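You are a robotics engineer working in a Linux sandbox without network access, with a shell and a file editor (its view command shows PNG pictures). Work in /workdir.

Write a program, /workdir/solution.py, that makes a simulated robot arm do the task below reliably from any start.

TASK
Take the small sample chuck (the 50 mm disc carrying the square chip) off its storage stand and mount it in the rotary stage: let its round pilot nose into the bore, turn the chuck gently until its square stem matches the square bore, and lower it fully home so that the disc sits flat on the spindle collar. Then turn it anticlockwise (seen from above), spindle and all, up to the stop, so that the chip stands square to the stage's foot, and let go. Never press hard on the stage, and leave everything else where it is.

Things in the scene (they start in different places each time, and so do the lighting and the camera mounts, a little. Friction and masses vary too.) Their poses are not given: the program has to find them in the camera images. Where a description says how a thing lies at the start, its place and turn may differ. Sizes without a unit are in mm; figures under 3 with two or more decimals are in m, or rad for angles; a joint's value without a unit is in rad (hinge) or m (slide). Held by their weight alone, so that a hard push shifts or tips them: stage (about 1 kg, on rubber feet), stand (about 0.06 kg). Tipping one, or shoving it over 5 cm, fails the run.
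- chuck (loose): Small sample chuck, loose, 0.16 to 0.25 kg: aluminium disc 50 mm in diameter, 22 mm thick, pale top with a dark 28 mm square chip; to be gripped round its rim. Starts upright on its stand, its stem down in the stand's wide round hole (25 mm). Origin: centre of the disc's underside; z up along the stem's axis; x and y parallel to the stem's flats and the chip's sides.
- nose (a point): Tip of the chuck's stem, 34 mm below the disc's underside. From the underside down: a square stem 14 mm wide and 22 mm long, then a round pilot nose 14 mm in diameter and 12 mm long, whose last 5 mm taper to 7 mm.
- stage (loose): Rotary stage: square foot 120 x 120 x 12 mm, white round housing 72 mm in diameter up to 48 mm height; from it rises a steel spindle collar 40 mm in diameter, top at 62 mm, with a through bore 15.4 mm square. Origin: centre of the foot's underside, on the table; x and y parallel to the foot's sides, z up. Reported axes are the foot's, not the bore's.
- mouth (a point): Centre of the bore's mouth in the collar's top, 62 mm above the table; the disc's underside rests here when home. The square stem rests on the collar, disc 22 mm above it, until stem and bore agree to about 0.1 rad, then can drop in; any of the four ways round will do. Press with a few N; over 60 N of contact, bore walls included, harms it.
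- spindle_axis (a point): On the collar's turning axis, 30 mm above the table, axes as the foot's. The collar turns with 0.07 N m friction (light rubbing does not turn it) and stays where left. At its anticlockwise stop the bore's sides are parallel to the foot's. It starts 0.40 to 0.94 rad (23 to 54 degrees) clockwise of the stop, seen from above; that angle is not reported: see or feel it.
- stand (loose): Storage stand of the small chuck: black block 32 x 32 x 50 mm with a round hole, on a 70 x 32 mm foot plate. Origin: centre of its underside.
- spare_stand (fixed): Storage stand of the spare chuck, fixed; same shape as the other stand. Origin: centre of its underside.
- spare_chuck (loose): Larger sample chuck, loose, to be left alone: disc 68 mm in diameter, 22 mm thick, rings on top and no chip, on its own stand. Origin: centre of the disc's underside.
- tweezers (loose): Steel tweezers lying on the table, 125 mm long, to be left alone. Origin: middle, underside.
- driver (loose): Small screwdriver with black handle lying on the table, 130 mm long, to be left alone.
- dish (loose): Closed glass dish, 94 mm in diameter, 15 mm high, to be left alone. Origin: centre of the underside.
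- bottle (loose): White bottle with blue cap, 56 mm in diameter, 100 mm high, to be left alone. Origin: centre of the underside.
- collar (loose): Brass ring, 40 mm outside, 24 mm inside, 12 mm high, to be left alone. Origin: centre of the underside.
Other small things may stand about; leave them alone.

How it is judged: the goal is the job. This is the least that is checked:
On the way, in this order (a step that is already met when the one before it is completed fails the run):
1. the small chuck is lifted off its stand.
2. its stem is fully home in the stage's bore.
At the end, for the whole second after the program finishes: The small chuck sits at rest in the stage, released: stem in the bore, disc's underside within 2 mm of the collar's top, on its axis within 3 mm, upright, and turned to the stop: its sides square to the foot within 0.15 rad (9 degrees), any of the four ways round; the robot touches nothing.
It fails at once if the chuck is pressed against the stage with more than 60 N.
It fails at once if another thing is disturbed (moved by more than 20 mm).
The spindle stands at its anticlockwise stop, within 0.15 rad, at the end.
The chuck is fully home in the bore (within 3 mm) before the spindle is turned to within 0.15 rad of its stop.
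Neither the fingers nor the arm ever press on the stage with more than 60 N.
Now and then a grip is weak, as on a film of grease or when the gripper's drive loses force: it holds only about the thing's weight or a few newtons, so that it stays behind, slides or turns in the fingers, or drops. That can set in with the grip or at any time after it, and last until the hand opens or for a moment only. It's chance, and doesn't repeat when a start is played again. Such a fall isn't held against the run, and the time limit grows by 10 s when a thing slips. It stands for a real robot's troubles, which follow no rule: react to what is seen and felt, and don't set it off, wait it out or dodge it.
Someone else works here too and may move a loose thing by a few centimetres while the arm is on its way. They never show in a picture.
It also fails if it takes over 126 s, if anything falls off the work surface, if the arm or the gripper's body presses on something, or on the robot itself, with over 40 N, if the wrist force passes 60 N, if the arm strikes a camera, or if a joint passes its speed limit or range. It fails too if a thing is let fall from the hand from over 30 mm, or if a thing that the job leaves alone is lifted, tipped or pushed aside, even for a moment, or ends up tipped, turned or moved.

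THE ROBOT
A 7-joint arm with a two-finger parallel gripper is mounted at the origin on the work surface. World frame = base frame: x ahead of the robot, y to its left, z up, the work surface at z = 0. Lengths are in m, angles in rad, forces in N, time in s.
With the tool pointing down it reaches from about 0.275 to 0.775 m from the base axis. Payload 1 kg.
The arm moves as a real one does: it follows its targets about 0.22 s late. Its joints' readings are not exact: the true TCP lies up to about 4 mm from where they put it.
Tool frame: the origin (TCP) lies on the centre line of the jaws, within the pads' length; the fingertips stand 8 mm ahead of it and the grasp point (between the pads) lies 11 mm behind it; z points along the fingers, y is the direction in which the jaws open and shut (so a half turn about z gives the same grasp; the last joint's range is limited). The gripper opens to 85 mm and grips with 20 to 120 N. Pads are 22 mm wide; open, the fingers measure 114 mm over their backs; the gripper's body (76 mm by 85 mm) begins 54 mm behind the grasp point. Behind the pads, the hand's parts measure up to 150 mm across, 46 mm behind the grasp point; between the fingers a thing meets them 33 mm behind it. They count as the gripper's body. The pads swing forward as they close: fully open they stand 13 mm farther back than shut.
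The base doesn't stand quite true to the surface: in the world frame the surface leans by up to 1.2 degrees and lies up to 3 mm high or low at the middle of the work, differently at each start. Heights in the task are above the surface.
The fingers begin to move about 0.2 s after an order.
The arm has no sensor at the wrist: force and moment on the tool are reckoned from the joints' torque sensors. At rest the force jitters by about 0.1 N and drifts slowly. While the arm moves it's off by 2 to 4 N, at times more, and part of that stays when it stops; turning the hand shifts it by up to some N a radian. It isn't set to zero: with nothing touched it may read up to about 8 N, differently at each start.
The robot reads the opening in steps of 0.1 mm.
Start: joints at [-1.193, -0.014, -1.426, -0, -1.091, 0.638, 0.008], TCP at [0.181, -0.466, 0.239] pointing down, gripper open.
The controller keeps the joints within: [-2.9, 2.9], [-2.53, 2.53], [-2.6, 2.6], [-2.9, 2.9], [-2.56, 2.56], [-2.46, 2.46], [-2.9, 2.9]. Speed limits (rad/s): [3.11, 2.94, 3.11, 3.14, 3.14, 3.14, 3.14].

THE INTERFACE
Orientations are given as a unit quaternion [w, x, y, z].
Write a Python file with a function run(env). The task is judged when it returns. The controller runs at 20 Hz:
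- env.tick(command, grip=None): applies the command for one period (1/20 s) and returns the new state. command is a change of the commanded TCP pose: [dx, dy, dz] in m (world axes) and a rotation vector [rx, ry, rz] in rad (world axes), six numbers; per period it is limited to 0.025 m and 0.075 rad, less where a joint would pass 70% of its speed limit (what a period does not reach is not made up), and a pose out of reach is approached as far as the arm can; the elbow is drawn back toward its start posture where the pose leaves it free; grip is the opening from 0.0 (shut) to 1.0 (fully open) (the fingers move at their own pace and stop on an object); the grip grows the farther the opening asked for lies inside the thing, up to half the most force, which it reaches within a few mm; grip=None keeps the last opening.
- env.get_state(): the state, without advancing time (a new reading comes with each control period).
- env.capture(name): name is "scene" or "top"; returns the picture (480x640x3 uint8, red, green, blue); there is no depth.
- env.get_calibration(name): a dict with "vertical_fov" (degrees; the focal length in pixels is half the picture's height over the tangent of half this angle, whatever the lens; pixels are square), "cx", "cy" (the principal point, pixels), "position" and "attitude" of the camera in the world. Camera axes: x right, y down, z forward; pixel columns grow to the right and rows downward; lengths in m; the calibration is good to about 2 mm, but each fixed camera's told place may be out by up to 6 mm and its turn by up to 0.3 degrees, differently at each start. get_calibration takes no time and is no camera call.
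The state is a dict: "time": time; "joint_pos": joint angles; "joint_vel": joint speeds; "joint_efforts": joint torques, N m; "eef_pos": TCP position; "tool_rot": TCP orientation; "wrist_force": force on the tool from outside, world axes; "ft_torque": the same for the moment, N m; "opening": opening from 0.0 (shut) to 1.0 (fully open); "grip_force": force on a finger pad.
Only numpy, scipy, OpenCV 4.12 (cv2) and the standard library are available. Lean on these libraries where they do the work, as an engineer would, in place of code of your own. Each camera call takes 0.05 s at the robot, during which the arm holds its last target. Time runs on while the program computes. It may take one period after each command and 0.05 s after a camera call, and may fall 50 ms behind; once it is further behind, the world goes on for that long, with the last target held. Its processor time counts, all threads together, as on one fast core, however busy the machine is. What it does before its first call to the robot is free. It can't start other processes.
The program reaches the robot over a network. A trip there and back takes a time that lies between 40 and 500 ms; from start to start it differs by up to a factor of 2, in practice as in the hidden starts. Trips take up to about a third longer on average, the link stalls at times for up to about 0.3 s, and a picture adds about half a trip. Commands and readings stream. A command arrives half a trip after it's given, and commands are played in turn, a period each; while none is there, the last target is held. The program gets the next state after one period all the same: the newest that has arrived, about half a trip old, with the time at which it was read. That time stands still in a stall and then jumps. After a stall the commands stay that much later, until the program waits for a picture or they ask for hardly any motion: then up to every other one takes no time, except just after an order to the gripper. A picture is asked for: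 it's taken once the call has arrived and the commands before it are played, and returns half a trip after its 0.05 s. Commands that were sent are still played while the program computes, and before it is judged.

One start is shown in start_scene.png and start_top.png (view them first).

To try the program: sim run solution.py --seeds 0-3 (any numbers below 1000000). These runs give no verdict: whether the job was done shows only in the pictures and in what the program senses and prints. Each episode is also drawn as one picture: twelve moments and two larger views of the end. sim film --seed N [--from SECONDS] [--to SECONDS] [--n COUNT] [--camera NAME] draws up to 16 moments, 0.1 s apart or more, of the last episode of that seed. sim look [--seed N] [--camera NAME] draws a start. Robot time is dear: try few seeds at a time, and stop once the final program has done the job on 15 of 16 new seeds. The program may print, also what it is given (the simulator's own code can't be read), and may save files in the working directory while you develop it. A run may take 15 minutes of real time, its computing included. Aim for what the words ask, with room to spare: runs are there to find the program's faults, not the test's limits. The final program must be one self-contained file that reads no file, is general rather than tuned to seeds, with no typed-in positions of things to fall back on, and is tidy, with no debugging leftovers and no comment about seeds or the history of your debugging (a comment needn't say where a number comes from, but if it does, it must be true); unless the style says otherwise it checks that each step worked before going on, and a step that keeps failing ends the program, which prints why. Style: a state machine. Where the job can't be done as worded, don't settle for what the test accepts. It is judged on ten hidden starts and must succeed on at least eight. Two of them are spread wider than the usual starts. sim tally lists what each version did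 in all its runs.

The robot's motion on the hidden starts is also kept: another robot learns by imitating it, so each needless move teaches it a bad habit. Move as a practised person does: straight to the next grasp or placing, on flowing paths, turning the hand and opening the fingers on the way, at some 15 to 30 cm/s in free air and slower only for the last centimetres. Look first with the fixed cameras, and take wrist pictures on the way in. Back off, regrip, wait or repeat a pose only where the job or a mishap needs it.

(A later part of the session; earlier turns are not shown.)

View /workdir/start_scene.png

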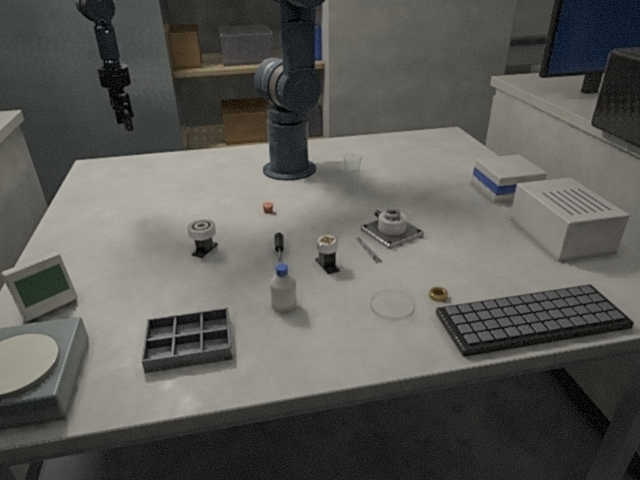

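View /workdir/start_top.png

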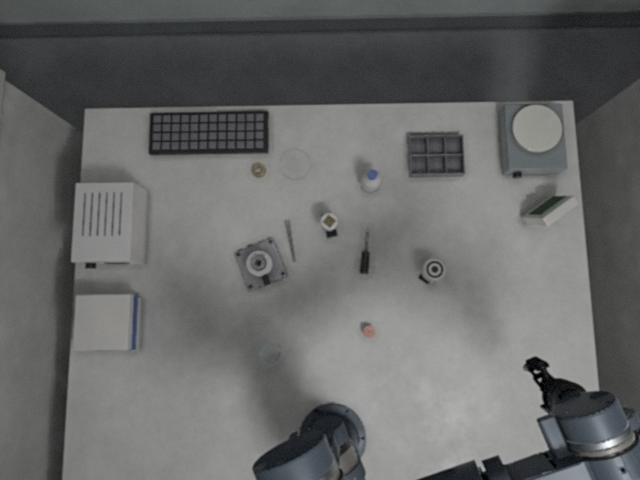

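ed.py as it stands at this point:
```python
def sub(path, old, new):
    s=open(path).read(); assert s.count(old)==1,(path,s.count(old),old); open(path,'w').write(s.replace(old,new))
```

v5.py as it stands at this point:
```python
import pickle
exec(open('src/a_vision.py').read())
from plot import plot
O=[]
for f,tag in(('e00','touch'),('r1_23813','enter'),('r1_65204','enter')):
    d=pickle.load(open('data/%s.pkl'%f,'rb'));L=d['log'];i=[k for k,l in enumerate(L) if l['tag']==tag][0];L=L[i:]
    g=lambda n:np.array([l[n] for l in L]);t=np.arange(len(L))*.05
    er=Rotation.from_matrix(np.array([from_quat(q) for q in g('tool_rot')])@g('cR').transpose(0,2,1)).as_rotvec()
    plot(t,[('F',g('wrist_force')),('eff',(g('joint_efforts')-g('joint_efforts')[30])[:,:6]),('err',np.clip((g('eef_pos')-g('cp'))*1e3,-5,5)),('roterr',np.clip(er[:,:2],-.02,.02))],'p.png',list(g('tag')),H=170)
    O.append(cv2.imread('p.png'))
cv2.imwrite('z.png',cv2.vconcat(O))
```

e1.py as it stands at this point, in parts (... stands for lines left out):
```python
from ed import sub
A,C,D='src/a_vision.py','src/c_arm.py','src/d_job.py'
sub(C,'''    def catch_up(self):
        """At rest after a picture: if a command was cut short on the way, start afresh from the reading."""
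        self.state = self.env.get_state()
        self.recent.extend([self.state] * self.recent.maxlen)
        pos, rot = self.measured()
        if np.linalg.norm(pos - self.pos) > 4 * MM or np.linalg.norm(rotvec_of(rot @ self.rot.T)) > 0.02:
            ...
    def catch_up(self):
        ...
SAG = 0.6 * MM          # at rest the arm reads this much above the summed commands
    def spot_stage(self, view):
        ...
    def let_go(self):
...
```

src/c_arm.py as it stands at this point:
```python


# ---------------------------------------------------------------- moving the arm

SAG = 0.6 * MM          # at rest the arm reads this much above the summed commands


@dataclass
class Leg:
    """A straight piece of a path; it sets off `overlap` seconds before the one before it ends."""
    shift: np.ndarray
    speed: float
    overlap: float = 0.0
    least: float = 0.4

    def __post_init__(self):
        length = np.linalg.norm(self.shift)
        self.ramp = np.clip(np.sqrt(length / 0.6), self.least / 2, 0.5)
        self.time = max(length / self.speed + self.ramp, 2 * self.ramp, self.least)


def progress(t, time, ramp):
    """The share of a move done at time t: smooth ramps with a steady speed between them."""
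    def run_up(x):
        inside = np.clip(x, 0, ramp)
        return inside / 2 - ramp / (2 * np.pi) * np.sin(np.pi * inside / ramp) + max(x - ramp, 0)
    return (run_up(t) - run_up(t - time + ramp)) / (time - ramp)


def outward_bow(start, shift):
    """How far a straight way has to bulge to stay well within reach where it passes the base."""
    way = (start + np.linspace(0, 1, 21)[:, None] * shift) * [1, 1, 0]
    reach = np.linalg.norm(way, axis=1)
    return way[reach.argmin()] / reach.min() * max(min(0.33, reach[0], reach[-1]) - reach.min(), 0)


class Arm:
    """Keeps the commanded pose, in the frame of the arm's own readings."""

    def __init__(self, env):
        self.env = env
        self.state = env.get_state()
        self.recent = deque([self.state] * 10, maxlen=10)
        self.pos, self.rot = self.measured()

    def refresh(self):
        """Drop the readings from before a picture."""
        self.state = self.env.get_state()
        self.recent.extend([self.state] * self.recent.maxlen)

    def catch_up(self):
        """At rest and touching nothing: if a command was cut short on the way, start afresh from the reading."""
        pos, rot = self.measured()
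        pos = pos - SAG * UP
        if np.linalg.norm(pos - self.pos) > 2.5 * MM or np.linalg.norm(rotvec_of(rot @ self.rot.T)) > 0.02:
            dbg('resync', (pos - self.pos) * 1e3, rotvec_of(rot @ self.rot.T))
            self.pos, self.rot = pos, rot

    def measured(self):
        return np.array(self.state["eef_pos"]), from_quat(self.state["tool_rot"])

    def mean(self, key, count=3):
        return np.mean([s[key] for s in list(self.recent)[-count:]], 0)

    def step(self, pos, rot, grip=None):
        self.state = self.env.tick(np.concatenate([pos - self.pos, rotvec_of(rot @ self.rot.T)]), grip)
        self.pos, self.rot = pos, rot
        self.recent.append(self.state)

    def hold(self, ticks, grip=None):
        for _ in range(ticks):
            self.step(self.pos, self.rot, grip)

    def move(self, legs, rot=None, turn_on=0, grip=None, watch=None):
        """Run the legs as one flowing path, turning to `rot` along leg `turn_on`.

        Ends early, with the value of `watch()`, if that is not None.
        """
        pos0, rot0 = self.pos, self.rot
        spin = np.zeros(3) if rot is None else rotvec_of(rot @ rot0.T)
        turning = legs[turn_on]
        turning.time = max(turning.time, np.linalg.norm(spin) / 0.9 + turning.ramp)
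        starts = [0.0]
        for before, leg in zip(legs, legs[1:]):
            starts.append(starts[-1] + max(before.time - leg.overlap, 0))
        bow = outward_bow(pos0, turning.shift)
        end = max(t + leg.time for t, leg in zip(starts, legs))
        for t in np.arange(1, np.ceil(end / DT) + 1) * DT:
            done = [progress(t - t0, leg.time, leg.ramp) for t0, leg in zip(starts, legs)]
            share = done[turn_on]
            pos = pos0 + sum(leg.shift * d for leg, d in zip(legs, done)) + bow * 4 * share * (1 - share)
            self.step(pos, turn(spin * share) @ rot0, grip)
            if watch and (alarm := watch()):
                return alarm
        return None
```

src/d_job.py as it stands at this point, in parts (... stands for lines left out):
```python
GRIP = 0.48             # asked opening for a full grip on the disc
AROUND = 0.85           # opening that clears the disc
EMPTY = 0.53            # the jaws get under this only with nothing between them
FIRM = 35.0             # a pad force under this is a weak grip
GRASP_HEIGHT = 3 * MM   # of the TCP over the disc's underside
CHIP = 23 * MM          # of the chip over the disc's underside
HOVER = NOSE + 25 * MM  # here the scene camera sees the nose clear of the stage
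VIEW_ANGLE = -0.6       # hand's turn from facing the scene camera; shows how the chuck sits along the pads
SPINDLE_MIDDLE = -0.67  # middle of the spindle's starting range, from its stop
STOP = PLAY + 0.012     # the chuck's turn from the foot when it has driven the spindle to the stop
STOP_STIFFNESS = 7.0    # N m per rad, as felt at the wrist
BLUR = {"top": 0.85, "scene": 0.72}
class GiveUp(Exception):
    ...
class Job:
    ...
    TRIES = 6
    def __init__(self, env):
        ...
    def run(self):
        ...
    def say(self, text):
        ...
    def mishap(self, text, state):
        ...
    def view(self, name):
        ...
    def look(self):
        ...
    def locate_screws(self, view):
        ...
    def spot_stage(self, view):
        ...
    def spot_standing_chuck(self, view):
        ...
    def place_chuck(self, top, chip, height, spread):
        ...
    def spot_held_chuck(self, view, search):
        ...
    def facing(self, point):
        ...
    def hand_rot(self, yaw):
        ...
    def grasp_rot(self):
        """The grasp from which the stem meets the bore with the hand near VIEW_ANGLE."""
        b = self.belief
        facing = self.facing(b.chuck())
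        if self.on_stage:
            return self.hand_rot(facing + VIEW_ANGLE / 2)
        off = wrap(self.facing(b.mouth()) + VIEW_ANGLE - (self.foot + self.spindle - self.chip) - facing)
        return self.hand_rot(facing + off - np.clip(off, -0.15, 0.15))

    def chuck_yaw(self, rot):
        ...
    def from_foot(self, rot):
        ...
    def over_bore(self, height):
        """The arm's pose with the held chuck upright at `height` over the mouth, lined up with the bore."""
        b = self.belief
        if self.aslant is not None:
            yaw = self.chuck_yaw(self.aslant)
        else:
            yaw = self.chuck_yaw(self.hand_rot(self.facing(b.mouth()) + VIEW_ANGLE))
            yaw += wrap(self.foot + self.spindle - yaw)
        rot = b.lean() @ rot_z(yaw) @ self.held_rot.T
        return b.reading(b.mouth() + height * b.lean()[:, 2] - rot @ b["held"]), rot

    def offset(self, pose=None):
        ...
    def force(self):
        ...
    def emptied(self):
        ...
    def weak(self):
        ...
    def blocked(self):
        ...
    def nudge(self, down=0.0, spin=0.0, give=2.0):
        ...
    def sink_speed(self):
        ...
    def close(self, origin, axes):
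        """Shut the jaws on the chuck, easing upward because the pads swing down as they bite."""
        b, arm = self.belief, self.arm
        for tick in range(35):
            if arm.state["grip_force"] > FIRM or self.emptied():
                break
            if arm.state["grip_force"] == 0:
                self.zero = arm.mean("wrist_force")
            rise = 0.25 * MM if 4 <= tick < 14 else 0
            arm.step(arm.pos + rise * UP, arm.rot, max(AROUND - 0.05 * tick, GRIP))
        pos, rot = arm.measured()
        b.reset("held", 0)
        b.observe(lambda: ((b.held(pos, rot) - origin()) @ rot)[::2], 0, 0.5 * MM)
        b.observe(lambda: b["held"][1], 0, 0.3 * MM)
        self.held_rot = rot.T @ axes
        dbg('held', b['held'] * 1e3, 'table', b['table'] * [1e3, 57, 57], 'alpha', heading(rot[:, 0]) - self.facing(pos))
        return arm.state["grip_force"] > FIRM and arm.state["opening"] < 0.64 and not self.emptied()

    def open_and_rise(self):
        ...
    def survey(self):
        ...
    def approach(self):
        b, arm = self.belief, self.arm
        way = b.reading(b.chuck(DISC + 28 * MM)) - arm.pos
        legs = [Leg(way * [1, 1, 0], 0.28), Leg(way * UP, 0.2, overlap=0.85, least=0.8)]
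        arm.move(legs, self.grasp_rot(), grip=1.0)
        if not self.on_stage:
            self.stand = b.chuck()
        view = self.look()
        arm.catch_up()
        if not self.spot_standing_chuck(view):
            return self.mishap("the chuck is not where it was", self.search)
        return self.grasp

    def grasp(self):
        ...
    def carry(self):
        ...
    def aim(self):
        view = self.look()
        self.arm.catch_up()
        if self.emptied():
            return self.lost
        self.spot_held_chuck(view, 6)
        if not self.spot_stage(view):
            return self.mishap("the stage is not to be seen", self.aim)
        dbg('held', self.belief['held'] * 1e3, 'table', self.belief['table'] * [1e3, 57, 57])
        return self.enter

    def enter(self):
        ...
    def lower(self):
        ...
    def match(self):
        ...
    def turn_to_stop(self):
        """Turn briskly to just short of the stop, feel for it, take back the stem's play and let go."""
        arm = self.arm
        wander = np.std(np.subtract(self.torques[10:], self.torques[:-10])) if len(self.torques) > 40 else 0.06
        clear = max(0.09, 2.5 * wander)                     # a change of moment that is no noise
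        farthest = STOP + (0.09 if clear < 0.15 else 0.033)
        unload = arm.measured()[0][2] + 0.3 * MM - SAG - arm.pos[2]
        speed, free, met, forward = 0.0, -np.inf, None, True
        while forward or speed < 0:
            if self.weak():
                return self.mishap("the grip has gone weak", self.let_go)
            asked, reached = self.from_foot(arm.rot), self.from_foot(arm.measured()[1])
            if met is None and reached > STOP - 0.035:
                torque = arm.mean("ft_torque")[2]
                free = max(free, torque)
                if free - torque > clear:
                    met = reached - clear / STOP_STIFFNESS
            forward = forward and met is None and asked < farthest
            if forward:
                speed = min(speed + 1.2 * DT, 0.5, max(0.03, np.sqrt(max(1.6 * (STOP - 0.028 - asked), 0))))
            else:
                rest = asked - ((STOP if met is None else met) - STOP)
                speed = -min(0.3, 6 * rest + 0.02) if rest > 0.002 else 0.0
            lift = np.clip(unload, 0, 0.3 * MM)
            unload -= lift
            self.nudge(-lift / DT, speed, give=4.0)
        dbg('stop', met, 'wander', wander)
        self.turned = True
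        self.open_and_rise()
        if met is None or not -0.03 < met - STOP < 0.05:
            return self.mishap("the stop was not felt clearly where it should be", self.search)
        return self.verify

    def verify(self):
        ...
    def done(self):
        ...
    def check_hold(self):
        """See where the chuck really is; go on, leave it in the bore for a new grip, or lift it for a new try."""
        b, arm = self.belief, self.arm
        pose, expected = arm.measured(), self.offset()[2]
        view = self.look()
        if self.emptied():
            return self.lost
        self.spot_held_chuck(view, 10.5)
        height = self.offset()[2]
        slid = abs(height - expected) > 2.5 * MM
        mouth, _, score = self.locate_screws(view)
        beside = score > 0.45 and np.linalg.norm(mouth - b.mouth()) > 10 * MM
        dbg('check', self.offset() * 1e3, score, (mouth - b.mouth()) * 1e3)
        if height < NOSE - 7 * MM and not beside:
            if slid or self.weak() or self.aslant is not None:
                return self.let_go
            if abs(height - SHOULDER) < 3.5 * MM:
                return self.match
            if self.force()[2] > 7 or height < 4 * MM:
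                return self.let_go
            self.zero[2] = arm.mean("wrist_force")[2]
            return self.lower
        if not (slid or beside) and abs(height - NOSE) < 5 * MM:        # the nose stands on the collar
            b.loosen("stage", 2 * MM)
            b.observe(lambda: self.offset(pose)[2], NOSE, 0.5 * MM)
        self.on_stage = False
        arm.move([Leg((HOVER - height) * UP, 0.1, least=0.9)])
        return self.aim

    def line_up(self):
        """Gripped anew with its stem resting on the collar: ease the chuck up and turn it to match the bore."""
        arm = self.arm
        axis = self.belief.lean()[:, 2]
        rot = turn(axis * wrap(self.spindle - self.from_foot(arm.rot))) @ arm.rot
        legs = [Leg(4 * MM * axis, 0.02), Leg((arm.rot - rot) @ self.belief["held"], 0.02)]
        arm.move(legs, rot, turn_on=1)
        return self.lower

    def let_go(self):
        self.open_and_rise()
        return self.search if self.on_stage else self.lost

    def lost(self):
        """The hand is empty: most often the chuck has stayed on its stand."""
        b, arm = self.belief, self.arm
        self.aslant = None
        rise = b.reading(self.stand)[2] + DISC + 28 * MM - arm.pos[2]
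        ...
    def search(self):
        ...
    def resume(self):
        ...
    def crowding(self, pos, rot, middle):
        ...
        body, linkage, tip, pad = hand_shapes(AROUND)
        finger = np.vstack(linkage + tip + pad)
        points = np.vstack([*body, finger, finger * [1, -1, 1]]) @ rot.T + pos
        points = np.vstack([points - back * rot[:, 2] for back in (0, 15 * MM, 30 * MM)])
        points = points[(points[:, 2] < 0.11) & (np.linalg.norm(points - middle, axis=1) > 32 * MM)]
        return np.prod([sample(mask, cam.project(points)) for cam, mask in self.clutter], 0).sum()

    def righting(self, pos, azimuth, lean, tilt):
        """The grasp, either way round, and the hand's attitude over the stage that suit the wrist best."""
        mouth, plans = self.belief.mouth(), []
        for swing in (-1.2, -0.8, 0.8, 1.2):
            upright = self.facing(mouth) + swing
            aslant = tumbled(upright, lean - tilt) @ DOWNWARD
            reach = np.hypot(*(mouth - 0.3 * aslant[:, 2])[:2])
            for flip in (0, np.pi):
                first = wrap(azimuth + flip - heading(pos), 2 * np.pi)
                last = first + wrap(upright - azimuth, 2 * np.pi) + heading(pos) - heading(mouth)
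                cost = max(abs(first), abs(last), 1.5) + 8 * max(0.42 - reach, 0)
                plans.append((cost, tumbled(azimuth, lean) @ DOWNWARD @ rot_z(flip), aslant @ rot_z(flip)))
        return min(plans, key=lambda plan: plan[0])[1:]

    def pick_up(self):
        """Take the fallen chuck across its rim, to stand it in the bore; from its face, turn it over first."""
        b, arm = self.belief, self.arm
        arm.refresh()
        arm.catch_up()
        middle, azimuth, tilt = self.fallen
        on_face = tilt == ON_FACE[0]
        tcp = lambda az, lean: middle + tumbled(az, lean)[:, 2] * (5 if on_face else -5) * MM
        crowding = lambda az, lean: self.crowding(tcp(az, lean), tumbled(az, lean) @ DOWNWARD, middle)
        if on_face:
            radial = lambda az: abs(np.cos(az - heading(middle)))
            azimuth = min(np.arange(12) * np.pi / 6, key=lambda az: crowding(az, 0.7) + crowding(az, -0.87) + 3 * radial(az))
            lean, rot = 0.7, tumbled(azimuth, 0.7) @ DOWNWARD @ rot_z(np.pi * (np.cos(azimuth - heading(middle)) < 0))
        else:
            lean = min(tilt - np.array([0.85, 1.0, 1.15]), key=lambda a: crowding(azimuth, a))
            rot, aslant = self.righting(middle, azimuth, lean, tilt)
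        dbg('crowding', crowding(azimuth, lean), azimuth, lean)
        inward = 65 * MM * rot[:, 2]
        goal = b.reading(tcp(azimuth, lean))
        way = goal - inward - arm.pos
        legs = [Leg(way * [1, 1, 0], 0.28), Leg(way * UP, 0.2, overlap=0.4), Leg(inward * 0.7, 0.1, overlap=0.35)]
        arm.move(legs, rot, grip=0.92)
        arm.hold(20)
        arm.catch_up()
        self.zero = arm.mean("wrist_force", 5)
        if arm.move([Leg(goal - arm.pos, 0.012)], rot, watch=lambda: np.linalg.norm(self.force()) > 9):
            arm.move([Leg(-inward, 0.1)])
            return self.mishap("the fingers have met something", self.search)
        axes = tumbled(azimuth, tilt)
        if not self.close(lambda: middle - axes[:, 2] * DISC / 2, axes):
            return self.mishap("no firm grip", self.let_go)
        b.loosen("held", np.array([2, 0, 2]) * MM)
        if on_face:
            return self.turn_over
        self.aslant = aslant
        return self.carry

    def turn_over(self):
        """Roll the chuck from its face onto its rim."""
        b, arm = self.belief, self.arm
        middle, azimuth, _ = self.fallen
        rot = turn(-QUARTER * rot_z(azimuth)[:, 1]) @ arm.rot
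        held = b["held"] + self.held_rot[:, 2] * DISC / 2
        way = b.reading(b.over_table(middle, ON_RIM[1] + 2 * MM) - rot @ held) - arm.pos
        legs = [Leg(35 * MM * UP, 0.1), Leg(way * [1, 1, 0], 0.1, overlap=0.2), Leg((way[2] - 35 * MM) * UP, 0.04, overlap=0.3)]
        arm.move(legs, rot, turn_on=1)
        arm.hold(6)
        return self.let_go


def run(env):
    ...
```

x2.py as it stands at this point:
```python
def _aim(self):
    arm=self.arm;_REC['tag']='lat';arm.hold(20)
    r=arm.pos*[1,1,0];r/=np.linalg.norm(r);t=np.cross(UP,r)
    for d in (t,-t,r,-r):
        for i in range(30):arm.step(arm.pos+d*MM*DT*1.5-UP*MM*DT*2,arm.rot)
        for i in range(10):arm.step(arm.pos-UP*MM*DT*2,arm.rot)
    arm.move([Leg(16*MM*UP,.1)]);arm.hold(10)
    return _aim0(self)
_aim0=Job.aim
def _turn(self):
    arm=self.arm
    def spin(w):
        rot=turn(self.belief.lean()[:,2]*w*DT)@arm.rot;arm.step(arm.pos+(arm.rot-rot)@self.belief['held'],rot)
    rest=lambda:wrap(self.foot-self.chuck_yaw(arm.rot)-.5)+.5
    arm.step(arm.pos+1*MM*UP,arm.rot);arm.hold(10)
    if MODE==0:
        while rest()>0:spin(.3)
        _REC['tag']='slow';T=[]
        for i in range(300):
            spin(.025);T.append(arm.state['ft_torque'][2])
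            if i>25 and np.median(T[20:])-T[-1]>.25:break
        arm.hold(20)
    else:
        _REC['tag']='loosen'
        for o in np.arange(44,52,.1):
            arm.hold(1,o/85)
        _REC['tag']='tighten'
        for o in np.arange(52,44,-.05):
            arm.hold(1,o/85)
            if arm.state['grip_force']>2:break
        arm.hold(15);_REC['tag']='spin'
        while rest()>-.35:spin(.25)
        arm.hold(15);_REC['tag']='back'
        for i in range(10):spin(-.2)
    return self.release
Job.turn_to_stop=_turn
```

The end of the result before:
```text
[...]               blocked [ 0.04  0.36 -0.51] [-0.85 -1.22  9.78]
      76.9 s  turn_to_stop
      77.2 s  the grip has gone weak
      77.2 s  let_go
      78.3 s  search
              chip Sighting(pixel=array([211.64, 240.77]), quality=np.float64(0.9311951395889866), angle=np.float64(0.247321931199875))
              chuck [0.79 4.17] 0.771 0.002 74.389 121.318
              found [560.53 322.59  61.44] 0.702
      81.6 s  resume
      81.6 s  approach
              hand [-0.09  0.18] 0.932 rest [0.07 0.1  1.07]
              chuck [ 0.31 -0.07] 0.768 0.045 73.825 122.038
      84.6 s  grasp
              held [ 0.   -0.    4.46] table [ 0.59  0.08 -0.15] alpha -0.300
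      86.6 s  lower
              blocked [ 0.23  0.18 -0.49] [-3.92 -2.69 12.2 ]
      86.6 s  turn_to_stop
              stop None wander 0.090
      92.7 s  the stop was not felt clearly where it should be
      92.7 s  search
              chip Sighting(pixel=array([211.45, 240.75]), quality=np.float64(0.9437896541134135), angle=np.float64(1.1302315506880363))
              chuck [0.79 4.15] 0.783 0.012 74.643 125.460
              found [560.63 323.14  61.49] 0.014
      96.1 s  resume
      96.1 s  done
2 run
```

```bash
cd /workdir && cat > q1.py <<'EOF'
import pickle,numpy as np
np.set_printoptions(precision=2,suppress=True,linewidth=200)
d=pickle.load(open('data/d3_95402.pkl','rb'));L=d['log']
for l in L:
    if 66.6<l['time']<68 or 86.2<l['time']<87.4:print('%.2f'%l['time'],l['tag'],l['grip'],'%.1f %.1f'%(l['grip_force'],l['opening']*85),l['wrist_force'],l['eef_pos']*1e3)
for l in L[::4]:
    if 24<l['time']<42:print('%.2f'%l['time'],l['tag'],(l['eef_pos']-l['cp'])*1e3,l['cp']*1e3,l['joint_pos'])
EOF
python3 q1.py; sim film --seed 22 --from 24 --to 42 --n 16
```

```text
66.63 grasp 0.48 0.0 72.3 [-0.33 -1.41 -1.99] [560.48 322.58  66.43]
66.68 grasp 0.48 0.0 72.3 [ 0.04 -1.58 -1.98] [560.62 322.66  65.77]
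66.73 grasp 0.48 0.0 72.3 [-0.06 -1.32 -1.96] [560.72 322.87  65.45]
66.80 grasp 0.48 0.0 72.3 [-0.09 -1.73 -1.82] [560.82 323.12  65.28]
66.85 grasp 0.48 0.0 71.7 [-0.21 -1.74 -1.96] [560.89 323.17  65.2 ]
66.88 grasp 0.48 0.0 68.5 [-0.31 -1.91 -2.11] [560.91 323.18  65.14]
66.93 grasp 0.48 0.0 64.4 [-0.12 -1.8  -1.94] [560.94 323.2   65.09]
66.97 grasp 0.48 0.0 61.4 [-0.12 -1.96 -1.84] [560.96 323.21  65.08]
67.00 grasp 0.48 0.0 59.1 [-0.11 -1.95 -1.81] [560.96 323.21  65.07]
67.05 grasp 0.48 0.0 54.9 [-0.27 -1.95 -1.82] [560.95 323.21  65.07]
67.08 grasp 0.48 0.0 51.6 [-0.23 -1.76 -1.84] [560.96 323.21  65.08]
67.13 grasp 0.48 59.3 48.2 [-8.95 -6.58 16.66] [560.91 323.19  65.39]
67.25 turn_to_st None 59.4 48.2 [-7.15 -5.37 22.15] [560.87 323.16  65.32]
67.30 turn_to_st None 59.4 48.2 [-7.05 -5.34 22.02] [560.87 323.16  65.32]
67.35 turn_to_st None 61.1 48.1 [-1.85 -2.03 -3.19] [560.82 323.15  65.09]
67.39 turn_to_st None 24.6 48.9 [-1.56 -2.42 -3.14] [560.8  323.12  65.03]
67.42 turn_to_st None 11.5 49.4 [-1.38 -2.45 -2.68] [560.81 323.13  65.06]
67.47 let_go 0.85 9.0 49.4 [-0.88 -2.19 -2.52] [560.8  323.12  65.05]
67.55 let_go 0.85 8.4 49.5 [ 0.06 -1.37 -1.63] [560.66 323.05  65.04]
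67.60 let_go 0.85 8.3 49.5 [ 0.15 -1.47 -1.31] [560.5  322.95  65.02]
67.65 let_go 0.85 8.4 49.5 [ 0.59 -1.32 -1.23] [560.31 322.84  64.97]
67.70 let_go 0.85 8.4 49.5 [ 0.38 -1.53 -1.26] [560.11 322.72  64.93]
67.74 let_go 0.85 8.4 49.5 [ 0.88 -1.54 -1.2 ] [559.97 322.64  64.9 ]
67.79 let_go None 8.4 49.5 [ 0.46 -1.57 -1.02] [559.83 322.55  64.87]
67.83 let_go None 8.4 49.5 [ 0.33 -1.29 -1.24] [559.73 322.5   64.84]
67.88 let_go None 8.4 49.5 [-0.12 -1.24 -1.47] [559.62 322.44  64.83]
67.92 let_go None 8.2 49.5 [-0.35 -1.83 -3.02] [559.57 322.4   64.9 ]
67.93 let_go None 8.2 49.5 [-0.32 -2.11 -3.03] [559.57 322.4   64.93]
67.98 let_go None 8.2 49.5 [-0.65 -2.34 -3.39] [559.63 322.43  65.12]
86.24 grasp 0.48 0.0 72.3 [ 0.37 -1.93 -1.09] [560.21 323.44  65.34]
86.29 grasp 0.48 0.0 68.5 [ 0.38 -1.76 -1.13] [560.26 323.47  65.26]
86.38 grasp 0.48 0.0 60.5 [ 0.4  -1.75 -0.97] [560.28 323.48  65.17]
86.43 grasp 0.48 0.0 56.3 [ 0.53 -1.62 -1.12] [560.28 323.48  65.16]
86.48 grasp 0.48 0.0 52.1 [ 0.63 -1.67 -1.04] [560.28 323.48  65.17]
86.54 grasp 0.48 2.2 49.6 [-1.71 -3.5   1.15] [560.24 323.45  65.17]
86.59 grasp 0.48 60.2 48.2 [-5.09 -5.24 21.17] [560.29 323.47  65.36]
86.62 turn_to_st None 59.9 48.2 [-5.33 -5.38 20.62] [560.29 323.47  65.37]
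86.67 turn_to_st None 59.9 48.2 [-5.38 -5.39 20.07] [560.29 323.47  65.37]
86.73 turn_to_st None 59.9 48.2 [-5.25 -5.42 20.16] [560.29 323.47  65.38]
86.78 turn_to_st None 59.9 48.2 [-5.24 -5.39 20.15] [560.29 323.47  65.38]
86.83 turn_to_st None 59.9 48.2 [-5.28 -5.28 20.22] [560.29 323.47  65.37]
86.88 turn_to_st None 59.9 48.2 [-4.69 -4.88 19.71] [560.28 323.46  65.38]
86.92 turn_to_st None 59.9 48.2 [-4.44 -4.91 19.71] [560.28 323.47  65.38]
86.99 turn_to_st None 59.9 48.2 [-4.64 -4.99 19.59] [560.29 323.46  65.39]
87.04 turn_to_st None 59.9 48.2 [-4.52 -4.96 19.65] [560.28 323.46  65.39]
87.09 turn_to_st None 59.9 48.2 [-4.63 -4.93 19.65] [560.28 323.47  65.38]
87.14 turn_to_st None 59.9 48.2 [-4.68 -4.98 19.57] [560.27 323.46  65.38]
87.15 turn_to_st None 59.9 48.2 [-4.57 -5.1  19.68] [560.27 323.47  65.38]
87.20 turn_to_st None 59.9 48.2 [-5.04 -5.14 19.79] [560.28 323.47  65.38]
87.25 turn_to_st None 59.9 48.2 [-4.47 -4.64 19.45] [560.28 323.47  65.38]
87.34 turn_to_st None 59.9 48.2 [-4.22 -3.86 18.73] [560.28 323.48  65.38]
87.38 turn_to_st None 59.9 48.2 [-4.12 -4.01 18.53] [560.28 323.48  65.38]
24.18 pick_up [-0.34  1.2   1.64] [433.4  235.89  28.71] [ 1.    0.37 -1.66 -0.61 -0.96  0.54  2.22]
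24.41 pick_up [-1.47  1.71  3.38] [434.18 234.55  26.87] [ 1.    0.37 -1.66 -0.61 -0.96  0.53  2.22]
24.62 pick_up [-2.26  2.69  4.77] [434.95 233.21  25.04] [ 1.    0.37 -1.66 -0.61 -0.96  0.53  2.22]
24.82 pick_up [-1.91  3.4   5.74] [435.72 231.87  23.2 ] [ 1.    0.37 -1.66 -0.61 -0.96  0.53  2.22]
25.03 pick_up [-1.48  4.01  6.45] [436.5  230.54  21.37] [ 1.    0.37 -1.66 -0.61 -0.96  0.53  2.22]
25.20 pick_up [-2.1   3.47  6.47] [437.27 229.2   19.53] [ 1.    0.38 -1.67 -0.61 -0.96  0.52  2.22]
25.42 pick_up [-2.42  2.69  6.12] [438.04 227.86  17.7 ] [ 0.99  0.38 -1.67 -0.62 -0.96  0.52  2.22]
25.59 pick_up [-2.29  3.34  6.18] [438.81 226.52  15.86] [ 0.99  0.38 -1.67 -0.62 -0.96  0.52  2.22]
25.82 pick_up [-1.61  2.47  4.62] [439.1  226.02  15.17] [ 0.99  0.38 -1.67 -0.62 -0.96  0.51  2.22]
26.01 pick_up [-0.88  1.3   2.91] [439.1  226.02  15.17] [ 0.99  0.38 -1.67 -0.62 -0.96  0.51  2.22]
26.23 pick_up [-0.17 -0.03  0.13] [439.1  226.02  16.17] [ 0.98  0.39 -1.68 -0.62 -0.96  0.5   2.22]
26.38 pick_up [ 0.02 -0.22 -1.24] [439.1  226.02  17.17] [ 0.98  0.39 -1.68 -0.62 -0.96  0.5   2.22]
26.63 pick_up [ 0.11 -0.15 -1.82] [439.1  226.02  17.67] [ 0.98  0.39 -1.68 -0.62 -0.96  0.5   2.22]
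26.82 turn_over [ 0.74 -0.31 -2.63] [439.1  226.02  18.97] [ 0.98  0.39 -1.68 -0.62 -0.96  0.5   2.22]
27.00 turn_over [  0.73  -0.32 -19.26] [439.1  226.02  35.6 ] [ 0.98  0.39 -1.68 -0.62 -0.96  0.5   2.22]
27.20 turn_over [  0.77  -0.35 -35.31] [439.06 226.    51.67] [ 0.98  0.39 -1.68 -0.62 -0.96  0.5   2.22]
27.42 turn_over [  0.66  -1.92 -32.28] [438.68 225.91  52.67] [ 0.98  0.38 -1.68 -0.62 -0.97  0.5   2.21]
27.63 turn_over [  1.17  -2.5  -12.6 ] [438.27 225.82  52.67] [ 0.98  0.34 -1.68 -0.62 -0.99  0.51  2.2 ]
27.82 turn_over [3.65 2.28 0.97] [437.87 225.72  52.67] [ 1.01  0.3  -1.71 -0.66 -1.    0.5   2.28]
27.96 turn_over [2.17 0.57 1.86] [437.46 225.62  52.67] [ 1.06  0.27 -1.78 -0.72 -1.    0.46  2.41]
28.21 turn_over [ 1.34 -0.44  1.93] [437.06 225.52  52.67] [ 1.16  0.25 -1.91 -0.86 -1.01  0.42  2.69]
28.39 turn_over [ 6.6   3.19 -1.46] [436.65 225.43  52.67] [ 1.19  0.23 -2.   -0.95 -0.88  0.53  2.84]
28.60 turn_over [20.99  7.9  -0.89] [436.24 225.33  52.67] [ 1.12  0.16 -2.11 -1.04 -0.5   0.84  2.89]
28.83 turn_over [35.36  2.84 29.49] [435.84 225.23  52.5 ] [ 1.01  0.04 -2.22 -1.16 -0.11  1.17  2.9 ]
29.02 turn_over [43.4  -4.71 78.85] [435.56 225.16  46.41] [ 0.97 -0.08 -2.29 -1.24  0.    1.27  2.9 ]
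29.21 turn_over [ 46.65 -17.47 133.48] [435.56 225.16  38.41] [ 0.95 -0.23 -2.37 -1.33  0.04  1.32  2.9 ]
29.42 turn_over [ 42.81 -36.89 187.95] [435.56 225.16  30.41] [ 0.94 -0.42 -2.48 -1.41  0.06  1.35  2.9 ]
29.62 turn_over [ 37.89 -48.82 209.84] [435.56 225.16  25.4 ] [ 0.94 -0.52 -2.55 -1.45  0.06  1.35  2.9 ]
29.70 turn_over [ 37.23 -50.39 209.97] [435.56 225.16  25.37] [ 0.94 -0.53 -2.56 -1.46  0.06  1.35  2.9 ]
30.01 let_go [ 35.14 -55.75 202.8 ] [435.56 225.16  25.37] [ 0.93 -0.55 -2.59 -1.46  0.06  1.35  2.9 ]
30.23 let_go [ 35.26 -56.21 200.89] [435.56 225.16  25.37] [ 0.93 -0.55 -2.59 -1.47  0.06  1.34  2.9 ]
30.41 let_go [ 35.37 -57.08 198.91] [435.56 225.16  27.6 ] [ 0.93 -0.55 -2.59 -1.47  0.05  1.34  2.9 ]
30.57 let_go [ 35.08 -56.7  180.45] [435.56 225.16  46.09] [ 0.93 -0.55 -2.59 -1.47  0.05  1.33  2.9 ]
30.80 let_go [ 34.95 -56.43 155.65] [435.56 225.16  71.27] [ 0.93 -0.55 -2.59 -1.47  0.05  1.33  2.9 ]
31.00 let_go [ 34.85 -56.22 151.01] [435.56 225.16  80.29] [ 0.93 -0.57 -2.59 -1.46  0.05  1.33  2.88]
31.18 lost [ 34.42 -56.5  159.42] [435.56 225.16  86.9 ] [ 0.93 -0.61 -2.59 -1.44  0.05  1.34  2.83]
31.43 lost [ 34.57 -56.49 171.6 ] [435.56 225.16 100.35] [ 0.94 -0.67 -2.58 -1.43  0.04  1.35  2.77]
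31.57 search [ 34.76 -56.33 175.91] [435.56 225.16 102.65] [ 0.94 -0.68 -2.58 -1.42  0.04  1.35  2.76]
31.81 search [ 34.6  -56.96 166.76] [435.56 225.16 123.86] [ 0.94 -0.7  -2.57 -1.41  0.04  1.35  2.72]
32.03 search [ 34.53 -57.04 138.24] [435.56 225.16 162.34] [ 0.95 -0.71 -2.56 -1.41  0.01  1.34  2.7 ]
32.15 search [ 36.17 -52.41 100.97] [433.86 220.57 202.2 ] [ 0.96 -0.72 -2.56 -1.4  -0.01  1.33  2.69]
32.43 search [ 47.9  -21.4  104.98] [422.57 189.95 231.68] [ 0.98 -0.75 -2.52 -1.38 -0.08  1.29  2.62]
32.62 search [ 66.6   29.39 134.23] [403.74 138.93 238.67] [ 1.01 -0.78 -2.46 -1.36 -0.16  1.26  2.55]
32.83 search [ 81.88  70.72 170.79] [384.36  86.39 238.68] [ 1.03 -0.85 -2.42 -1.32 -0.25  1.21  2.43]
33.02 search [ 89.01  90.83 193.55] [364.98  33.85 238.68] [ 1.03 -0.99 -2.4  -1.21 -0.36  1.14  2.24]
33.21 search [ 92.74  97.75 200.6 ] [345.59 -18.69 238.68] [ 0.98 -1.15 -2.38 -1.08 -0.49  1.06  2.03]
33.42 search [ 92.41  93.17 200.32] [326.21 -71.23 238.68] [ 0.84 -1.24 -2.29 -0.88 -0.66  0.94  1.76]
33.63 search [ 89.61  90.41 200.81] [ 306.83 -123.76  238.68] [ 0.53 -1.23 -2.15 -0.61 -0.81  0.8   1.45]
33.83 search [ 88.22  97.27 200.37] [ 287.44 -176.3   238.68] [ 0.13 -1.13 -2.   -0.3  -0.9   0.72  1.11]
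34.02 search [ 92.22 106.45 202.09] [ 268.06 -228.84  238.68] [-0.25 -1.01 -1.88 -0.07 -0.94  0.74  0.8 ]
34.20 search [ 95.98 112.04 204.09] [ 248.68 -281.38  238.68] [-0.51 -0.85 -1.75  0.06 -0.96  0.81  0.55]
34.41 search [ 96.79 110.63 205.18] [ 229.3  -333.92  238.68] [-0.69 -0.65 -1.6   0.1  -0.96  0.91  0.35]
34.60 search [ 98.49 115.82 204.74] [ 209.91 -386.46  238.68] [-0.78 -0.47 -1.45  0.07 -0.96  1.    0.21]
34.83 search [ 95.5  106.16 204.99] [ 191.51 -436.33  238.68] [-0.84 -0.25 -1.27 -0.01 -0.94  1.11  0.08]
35.02 search [ 86.15  79.67 205.06] [ 181.69 -462.96  238.68] [-0.87 -0.06 -1.11 -0.11 -0.91  1.21 -0.04]
37.62 pick_up [ 0.01 -0.    0.6 ] [ 218.78 -512.46  437.89] [-0.92  0.41 -0.7  -0.42 -0.79  1.48 -0.35]
37.81 pick_up [-2.76 -6.22  0.59] [ 221.55 -506.24  437.89] [-0.92  0.41 -0.7  -0.42 -0.79  1.48 -0.35]
38.02 pick_up [-17.43 -39.2    0.6 ] [ 236.21 -473.26  437.89] [-0.92  0.41 -0.7  -0.42 -0.79  1.48 -0.35]
38.20 pick_up [-40.07 -89.11   0.5 ] [ 258.6  -422.92  437.89] [-0.92  0.41 -0.7  -0.42 -0.79  1.48 -0.35]
38.44 pick_up [ -55.68 -125.19   -0.24] [ 281.36 -371.75  437.89] [-0.89  0.38 -0.73 -0.42 -0.83  1.45 -0.33]
38.64 pick_up [ -60.78 -137.9     0.83] [ 304.12 -320.58  437.89] [-0.84  0.31 -0.8  -0.39 -0.88  1.41 -0.29]
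38.83 pick_up [ -62.51 -142.81    1.38] [ 326.87 -269.41  437.89] [-0.76  0.23 -0.86 -0.35 -0.94  1.38 -0.24]
39.04 pick_up [ -61.66 -141.22    1.43] [ 349.63 -218.24  437.89] [-0.67  0.16 -0.92 -0.31 -1.    1.34 -0.17]
39.22 pick_up [ -64.51 -147.75    1.37] [ 372.39 -167.08  437.89] [-0.59  0.11 -0.96 -0.26 -1.04  1.32 -0.11]
39.41 pick_up [ -65.47 -150.01    1.3 ] [ 395.15 -115.91  437.89] [-0.5   0.07 -0.99 -0.22 -1.07  1.3  -0.03]
39.63 pick_up [ -62.65 -143.77    1.25] [417.9  -64.74 437.89] [-0.39  0.05 -1.   -0.16 -1.1   1.29  0.06]
39.83 pick_up [ -63.08 -143.8     0.16] [440.66 -13.57 437.89] [-0.3   0.04 -1.   -0.11 -1.11  1.28  0.15]
40.00 pick_up [ -69.03 -151.97    0.49] [463.42  37.59 437.89] [-0.22  0.04 -0.99 -0.07 -1.11  1.27  0.22]
40.19 pick_up [ -72.78 -156.6     1.76] [486.17  88.76 437.89] [-0.13  0.06 -0.97 -0.03 -1.1   1.27  0.29]
40.44 pick_up [ -66.16 -146.13    1.34] [508.93 139.93 437.89] [-0.02  0.11 -0.92  0.02 -1.07  1.28  0.39]
40.62 pick_up [ -66.36 -146.66    2.22] [528.87 184.76 437.22] [ 0.06  0.15 -0.88  0.04 -1.04  1.29  0.44]
40.79 pick_up [ -57.07 -125.4    16.68] [536.87 202.76 422.86] [ 0.12  0.2  -0.83  0.06 -1.01  1.3   0.49]
41.02 pick_up [-31.93 -69.66  52.45] [537.23 203.55 387.63] [ 0.21  0.29 -0.74  0.09 -0.95  1.34  0.54]
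41.24 pick_up [-11.64 -24.04  89.87] [537.23 203.55 347.63] [ 0.28  0.37 -0.66  0.1  -0.89  1.37  0.57]
41.43 pick_up [ -2.72  -5.69 116.18] [537.23 203.55 307.63] [ 0.3   0.4  -0.66  0.1  -0.87  1.35  0.58]
41.60 pick_up [  1.64  -0.26 125.28] [537.23 203.55 267.63] [ 0.3   0.39 -0.73  0.1  -0.88  1.29  0.58]
41.80 pick_up [  1.25   1.86 127.12] [537.23 203.55 227.63] [ 0.31  0.36 -0.83  0.1  -0.89  1.2   0.58]
picture: /workdir/pics/part_1_22.png
```

```bash
cd /workdir && cat > kin.py <<'EOF'
import pickle,glob,numpy as np
from scipy.spatial.transform import Rotation as R
from scipy.optimize import least_squares
np.set_printoptions(precision=4,suppress=True,linewidth=200)
Q,P,O=[],[],[]
for f in sorted(glob.glob('data/[dr][1-5]_*.pkl')):
    L=pickle.load(open(f,'rb'))['log']
    q=np.array([l['joint_pos'] for l in L]);print(f,q.min(0).round(2),q.max(0).round(2))
    for l in L[::12]:Q.append(l['joint_pos']);P.append(l['eef_pos']);O.append(np.roll(l['tool_rot'],-1))
Q,P,O=np.array(Q),np.array(P),R.from_quat(O)
def rot(x):
    r=R.identity(len(Q))
    for i in range(7):
        a=x[3*i:3*i+3];r=r*R.from_rotvec(Q[:,i:i+1]*a/np.linalg.norm(a))
    return r
best=None;rng=np.random.default_rng(0)
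for k in range(12):
    x0=np.r_[0,0,1,rng.normal(size=21)]
    s=least_squares(lambda x:np.r_[(rot(x)*R.from_rotvec(x[21:])*O.inv()).as_rotvec()[::8].ravel(),np.linalg.norm(x[:21].reshape(7,3),axis=1)-1],x0,max_nfev=40)
    if best is None or s.cost<best.cost:best=s
    if s.cost<1e-3:break
x=best.x;print(best.cost);print(x[:21].reshape(7,3));print(R.from_rotvec(x[21:]).as_matrix())
r=R.identity(len(Q));A=[np.tile(np.eye(3),(len(Q),1,1))]
for i in range(7):
    a=x[3*i:3*i+3];r=r*R.from_rotvec(Q[:,i:i+1]*a/np.linalg.norm(a));A.append(r.as_matrix())
A=np.concatenate(A,2).reshape(-1,24);t=np.linalg.lstsq(A,P.ravel(),rcond=1e-4)[0];print(t.reshape(8,3),np.abs(A@t-P.ravel()).max())
EOF
python3 kin.py
```

```text
data/d1_08975.pkl [-1.19 -0.04 -1.48 -0.02 -1.09  0.54 -0.62] [ 0.4   0.68 -0.9   0.   -0.73  0.85  1.44]
data/d1_24856.pkl [-1.19 -0.2  -1.67 -0.03 -1.17  0.4  -0.2 ] [-0.17  0.26 -1.35  0.   -0.93  0.64  0.01]
data/d1_77265.pkl [-1.19 -0.05 -1.56 -0.01 -1.11  0.44 -0.55] [-0.08  0.56 -1.03  0.   -0.8   0.79  0.49]
data/d1_95402.pkl [-1.19 -0.35 -1.7  -0.04 -1.24  0.46  0.01] [ 0.53  0.47 -1.11  0.01 -0.84  0.72  1.76]
data/d1_98465.pkl [-1.19 -0.47 -1.77 -0.01 -1.32  0.46  0.01] [ 0.41  0.53 -1.13  0.   -0.8   0.73  1.22]
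data/d1_98832.pkl [-1.19 -0.01 -1.56  0.   -1.09  0.49 -0.6 ] [ 0.2   0.41 -1.2   0.02 -0.84  0.73  0.97]
data/d2_08975.pkl [-1.19 -0.49 -1.8  -0.74 -1.32  0.39 -0.79] [ 0.95  1.07 -0.61  0.14 -0.73  1.62  1.66]
data/d2_95402.pkl [-1.19 -0.51 -2.18 -0.9  -1.35 -0.14 -1.18] [ 0.76  0.5  -1.06  0.02 -0.57  0.78  1.76]
data/d2_98465.pkl [-1.19 -0.62 -1.94 -0.66 -1.34  0.3  -0.8 ] [ 0.89  0.66 -1.13  0.01 -0.8   1.03  1.85]
data/d3_95402.pkl [-1.19 -1.25 -2.59 -1.47 -1.39 -0.16 -0.35] [ 1.19  0.52 -0.65  0.1   0.06  1.48  2.9 ]
data/d3_98465.pkl [-1.19 -0.62 -1.94 -0.66 -1.34  0.3  -0.8 ] [ 0.89  0.66 -1.13  0.   -0.8   1.03  1.86]
data/r1_23813.pkl [-1.19 -0.43 -1.81  0.   -1.3   0.35 -0.6 ] [ 0.23  0.2  -1.43  0.02 -0.93  0.64  0.52]
data/r1_65204.pkl [-1.19 -0.59 -1.86  0.   -1.38  0.45 -0.63] [ 0.68  0.34 -1.37  0.   -0.88  0.64  0.94]
data/r2_23813.pkl [-1.19 -0.43 -1.81  0.   -1.3   0.35 -0.63] [ 0.23  0.19 -1.43  0.02 -0.93  0.64  0.52]
data/r4_11456.pkl [-1.19 -0.23 -1.81  0.   -1.18  0.34 -0.6 ] [-0.38 -0.   -1.43  0.02 -1.    0.64  0.15]
data/r4_12102.pkl [-1.19 -0.12 -1.62 -0.01 -1.14  0.42 -0.04] [-0.06  0.6  -1.03  0.   -0.78  0.76  0.56]
data/r4_23667.pkl [-1.19 -0.51 -1.81  0.   -1.34  0.41 -0.55] [ 0.52  0.41 -1.22  0.01 -0.86  0.66  0.65]
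data/r4_48638.pkl [-1.19 -0.2  -1.59  0.   -1.18  0.46  0.01] [ 0.68  0.32 -1.34  0.01 -0.88  0.64  1.64]
data/r5_04735.pkl [-1.19 -0.12 -1.52 -0.   -1.14  0.48 -0.24] [ 0.4   0.48 -1.18  0.   -0.82  0.71  1.57]
data/r5_48638.pkl [-1.19 -0.42 -1.74  0.   -1.29  0.46  0.01] [ 0.68  0.32 -1.31  0.01 -0.88  0.65  1.64]
data/r5_56227.pkl [-1.19 -0.02 -1.52 -0.01 -1.1   0.49 -0.58] [ 0.53  0.44 -1.24  0.   -0.84  0.66  1.44]
data/r5_88871.pkl [-1.19 -0.25 -1.63  0.   -1.2   0.5  -0.63] [ 0.15  0.42 -1.27  0.02 -0.85  0.64  0.31]
2.161058518663066e-26
[[ 0. -0.  1.]
 [ 0.  1.  0.]
 [-0. -1. -0.]
 [ 0.  0.  1.]
 [-0. -1.  0.]
 [ 0.  1. -0.]
 [ 0.  0.  1.]]
[[-1. -0. -0.]
 [ 0. -1.  0.]
 [-0.  0.  1.]]
[[ 0.     -0.      0.1445]
 [ 0.      0.0026  0.1445]
 [ 0.      0.0026  0.292 ]
 [-0.      0.0026  0.2156]
 [ 0.     -0.0039  0.2156]
 [-0.     -0.0039  0.1314]
 [ 0.     -0.0039  0.1522]
 [ 0.      0.      0.1522]] 2.831068712794149e-15
```

```bash
cd /workdir && cat > e2.py <<'EOF'
from ed import sub
A,C,D='src/a_vision.py','src/c_arm.py','src/d_job.py'
sub(C,'''above the summed commands

''','''above the summed commands

# The arm's joints, for judging moves with a tilted hand: each one's axis, the link after it and its range.
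AXES = np.array([[0, 0, 1], [0, 1, 0], [0, -1, 0], [0, 0, 1], [0, -1, 0], [0, 1, 0], [0, 0, 1]])
LINKS = [0.289, 0.292, 0.431, 0.0, 0.131, 0.304, 0.0]
RANGES = np.array([2.9, 2.53, 2.6, 2.9, 2.56, 2.46, 2.9])


def kinematics(joints):
    """The TCP's pose, to about a centimetre, and its Jacobian."""
    pos, rot, origins, axes = np.zeros(3), np.eye(3), [], []
    for angle, axis, length in zip(joints, AXES, LINKS):
        origins.append(pos)
        axes.append(rot @ axis)
        rot = rot @ turn(angle * axis)
        pos = pos + length * rot[:, 2]
    return pos, rot * [-1, -1, 1], np.hstack([np.cross(axes, pos - origins), axes]).T

''')
sub(C,'''        self.pos, self.rot = self.measured()

''','''        self.pos, self.rot = self.measured()
        self.posture = np.array(self.state["joint_pos"])

''')
sub(C,'''    def step(self, pos''','''    def strain(self, poses):
        """The joints' travel on a way through the poses, with a penalty for nearing the end of a range."""
        joints, travel, room = np.array(self.state["joint_pos"]), 0.0, np.inf
        for pos, rot in poses:
            for steps_left in range(12, 0, -1):
                here, attitude, jacobian = kinematics(joints)
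                error = np.concatenate([pos - here, rotvec_of(rot @ attitude.T)]) / max(steps_left - 1, 1)
                pull = 0.3 * (self.posture - joints)
                step = pull + np.linalg.pinv(jacobian) @ (error - jacobian @ pull)
                joints = joints + step
                travel += np.abs(step).max()
                room = min(room, (RANGES - np.abs(joints)).min())
        return travel + 100 * max(0.35 - room, 0)

    def step(self, pos''')
sub(D,'''            return self.hand_rot(facing + VIEW_ANGLE / 2)
''','''            return self.hand_rot(facing + np.clip(wrap(heading(self.arm.rot[:, 0]) - facing, 2 * np.pi), -0.8, 0.4))
''')
sub(D,'''            if arm.state["grip_force"] > FIRM or self.emptied():
''','''            if arm.recent[-2]["grip_force"] > FIRM and tick > 5 or self.emptied():
''')
sub(D,'''        unload = arm.measured()[0][2] + 0.3 * MM - SAG - arm.pos[2]
''','''        unload = max(arm.measured()[0][2] + 0.3 * MM - SAG - arm.pos[2], min(self.force()[2] - 10, 14) * MM / 7)
''')
sub(D,'''        pose, expected = arm.measured(), self.offset()[2]
        view = self.look()
''','''        view = self.look()
        pose, expected = arm.measured(), self.offset()[2]
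''')
sub(D,'''        arm.move(legs, rot, turn_on=1)
        return self.lower
''','''        arm.move(legs, rot, turn_on=1)
        arm.hold(10)
        return self.lower
''')
sub(D,'''    def let_go(self):
        self.open_and_rise()
        return self.search if self.on_stage else self.lost
''','''    def regrip(self):
        """Leave the chuck in the bore and take it anew; unless it is home, first see where it comes to rest."""
        b, arm = self.belief, self.arm
        height = self.offset()[2]
        home = height < 3.5 * MM
        self.chip, self.chuck_pixel = self.chuck_yaw(arm.measured()[1]), None
        b.reset("chuck", [*b["stage"], MOUTH if home else MOUTH + height], [0.05, 0.05, (0.2 if home else 15) * MM])
        b.observe(lambda: (b.chuck() - b.mouth())[:2], 0, 0.5 * MM)
        arm.hold(6, AROUND)
        return self.grasp if home else self.approach

    def let_go(self):
        self.open_and_rise()
        return self.search if self.on_stage else self.lost
''')
sub(D,'''            if slid or self.weak() or self.aslant is not None:
                return self.let_go
''','''            if self.aslant is not None:
                return self.let_go
            if slid or self.weak():
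                return self.regrip
''')
sub(D,'''            if self.force()[2] > 7 or height < 4 * MM:
                return self.let_go
''','''            if self.force()[2] > 7 or height < 4 * MM:
                return self.regrip
''')
sub(D,'''                return self.mishap("the grip has gone weak", self.let_go)
''','''                return self.mishap("the grip has gone weak", self.regrip)
''')
s=open(D).read()
i=s.index('    def righting(');j=s.index("        dbg('crowding'")
s=s[:i]+'''    def plan_righting(self, middle, azimuth, tilt):
        """For a chuck on its side: the grasp, and the hand's attitude that stands it upright over the stage."""
        mouth, plans = self.belief.mouth(), []
        for lean in tilt - np.array([0.85, 1.0, 1.15]):
            rot = tumbled(azimuth, lean) @ DOWNWARD
            tcp = middle + 5 * MM * rot[:, 2]
            plans.append((self.crowding(tcp, rot, middle), lean, tcp))
        _, lean, tcp = min(plans, key=lambda plan: plan[0])
        plans = [(tumbled(azimuth, lean) @ DOWNWARD @ flip, tumbled(upright, lean - tilt) @ DOWNWARD @ flip)
                 for upright in self.facing(mouth) + np.array([-1.2, -0.8, 0.8, 1.2]) for flip in FLIPS]
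        return tcp, *min(plans, key=lambda plan: self.arm.strain([(tcp, plan[0]), (mouth + HOVER * UP, plan[1])]))

    def plan_rolling(self, middle):
        """For a chuck on its face: the grasp, and the hand's attitude that has rolled it onto its rim."""
        plans = []
        for azimuth in np.arange(12) * np.pi / 6:
            first, last = (tumbled(azimuth, lean) @ DOWNWARD for lean in (0.7, 0.7 - QUARTER))
            tcp = middle - 5 * MM * first[:, 2]
            crowding = self.crowding(tcp, first, middle) + self.crowding(middle + 15 * MM * UP, last, middle)
            plans += [(crowding + self.arm.strain([(tcp, first @ flip), (tcp, last @ flip)]),
                       tcp, first @ flip, last @ flip) for flip in FLIPS]
        return min(plans, key=lambda plan: plan[0])[1:]

    def pick_up(self):
        """Take the fallen chuck across its rim, to stand it in the bore; from its face, turn it over first."""
        b, arm = self.belief, self.arm
        arm.refresh()
        arm.catch_up()
        middle, azimuth, tilt = self.fallen
        on_face = tilt == ON_FACE[0]
        tcp, rot, aslant = self.plan_rolling(middle) if on_face else self.plan_righting(middle, azimuth, tilt)
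'''+s[j:]
open(D,'w').write(s)
sub(D,"        dbg('crowding', crowding(azimuth, lean), azimuth, lean)\n","        dbg('crowding', self.crowding(tcp, rot, middle), arm.strain([(tcp, rot)]))\n")
sub(D,"b.reading(tcp(azimuth, lean))","b.reading(tcp)")
sub(D,'''        if on_face:
            return self.turn_over
        self.aslant = aslant
        return self.carry
''','''        self.aslant = aslant
        return self.turn_over if on_face else self.carry
''')
sub(D,'''        middle, azimuth, _ = self.fallen
        rot = turn(-QUARTER * rot_z(azimuth)[:, 1]) @ arm.rot
''','''        middle, rot = self.fallen[0], self.aslant
''')
sub(D,'''        arm.hold(6)
        return self.let_go
''','''        arm.hold(15)
        if np.linalg.norm(arm.measured()[0] - arm.pos) > 15 * MM:
            raise GiveUp("the arm cannot turn the chuck over")
        return self.let_go
''')
sub(D,'''BLUR = {''','''FLIPS = (np.eye(3), rot_z(np.pi))   # the same grasp, either way round
BLUR = {''')
EOF
python3 e2.py && cat > q2.py <<'EOF'
import pickle,time
exec(open('src/a_vision.py').read());exec(open('src/c_arm.py').read())
np.set_printoptions(precision=2,suppress=True,linewidth=200)
for f in ['d2_08975','d2_95402','d2_98465','d3_95402']:
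    L=pickle.load(open('data/%s.pkl'%f,'rb'))['log']
    post=np.array(L[0]['joint_pos'])
    i=[k for k,l in enumerate(L) if l['tag']=='pick_up'][0]
    ends=[k for k in range(i,len(L)-1) if L[k]['tag']!=L[k+1]['tag']][:2]
    joints=np.array(L[i]['joint_pos'])
    for k in ends:
        pos,rot=L[k]['cp'],L[k]['cR'];t=time.time()
        for steps_left in range(12, 0, -1):
            here, attitude, jacobian = kinematics(joints)
            error = np.concatenate([pos - here, rotvec_of(rot @ attitude.T)]) / max(steps_left - 1, 1)
            pull = 0.3 * (post - joints)
            joints = joints+pull + np.linalg.pinv(jacobian) @ (error - jacobian @ pull)
        print(f,L[k]['tag'],joints,L[min(k+10,len(L)-1)]['joint_pos'],time.time()-t)
EOF
python3 q2.py
```

```text
d2_08975 pick_up [ 0.04  0.27 -1.6   0.14 -0.89  0.4   1.47] [ 0.04  0.26 -1.61  0.14 -0.89  0.39  1.47] 0.00869297981262207
d2_08975 carry [ 0.94  0.99 -0.86 -0.7  -0.74  1.53 -0.73] [ 0.94  1.01 -0.84 -0.7  -0.81  1.46 -0.73] 0.002755403518676758
d2_95402 pick_up [ 0.65  0.05 -1.83 -0.16 -0.96  0.36 -1.15] [ 0.65  0.06 -1.83 -0.16 -0.98  0.34 -1.14] 0.002999544143676758
d2_95402 carry [ 0.73 -0.22 -2.16 -0.69 -0.53 -0.04  0.91] [ 0.75 -0.19 -2.15 -0.73 -0.63 -0.13  0.96] 0.002137899398803711
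d2_98465 pick_up [ 0.59  0.14 -1.89 -0.62 -0.77  0.43  1.84] [ 0.61  0.18 -1.85 -0.62 -0.9   0.3   1.85] 0.0037949085235595703
d2_98465 carry [ 0.89  0.6  -1.28 -0.65 -0.99  1.06 -0.75] [ 0.89  0.62 -1.26 -0.64 -1.04  1.   -0.75] 0.0026776790618896484
d3_95402 pick_up [ 0.96  0.33 -1.74 -0.63 -0.79  0.66  2.21] [ 0.98  0.39 -1.68 -0.62 -0.96  0.5   2.22] 0.004083871841430664
d3_95402 turn_over [ 1.36  0.97 -1.83 -1.38 -0.82  1.06  4.09] [ 0.93 -0.55 -2.59 -1.47  0.05  1.34  2.9 ] 0.0024192333221435547
```

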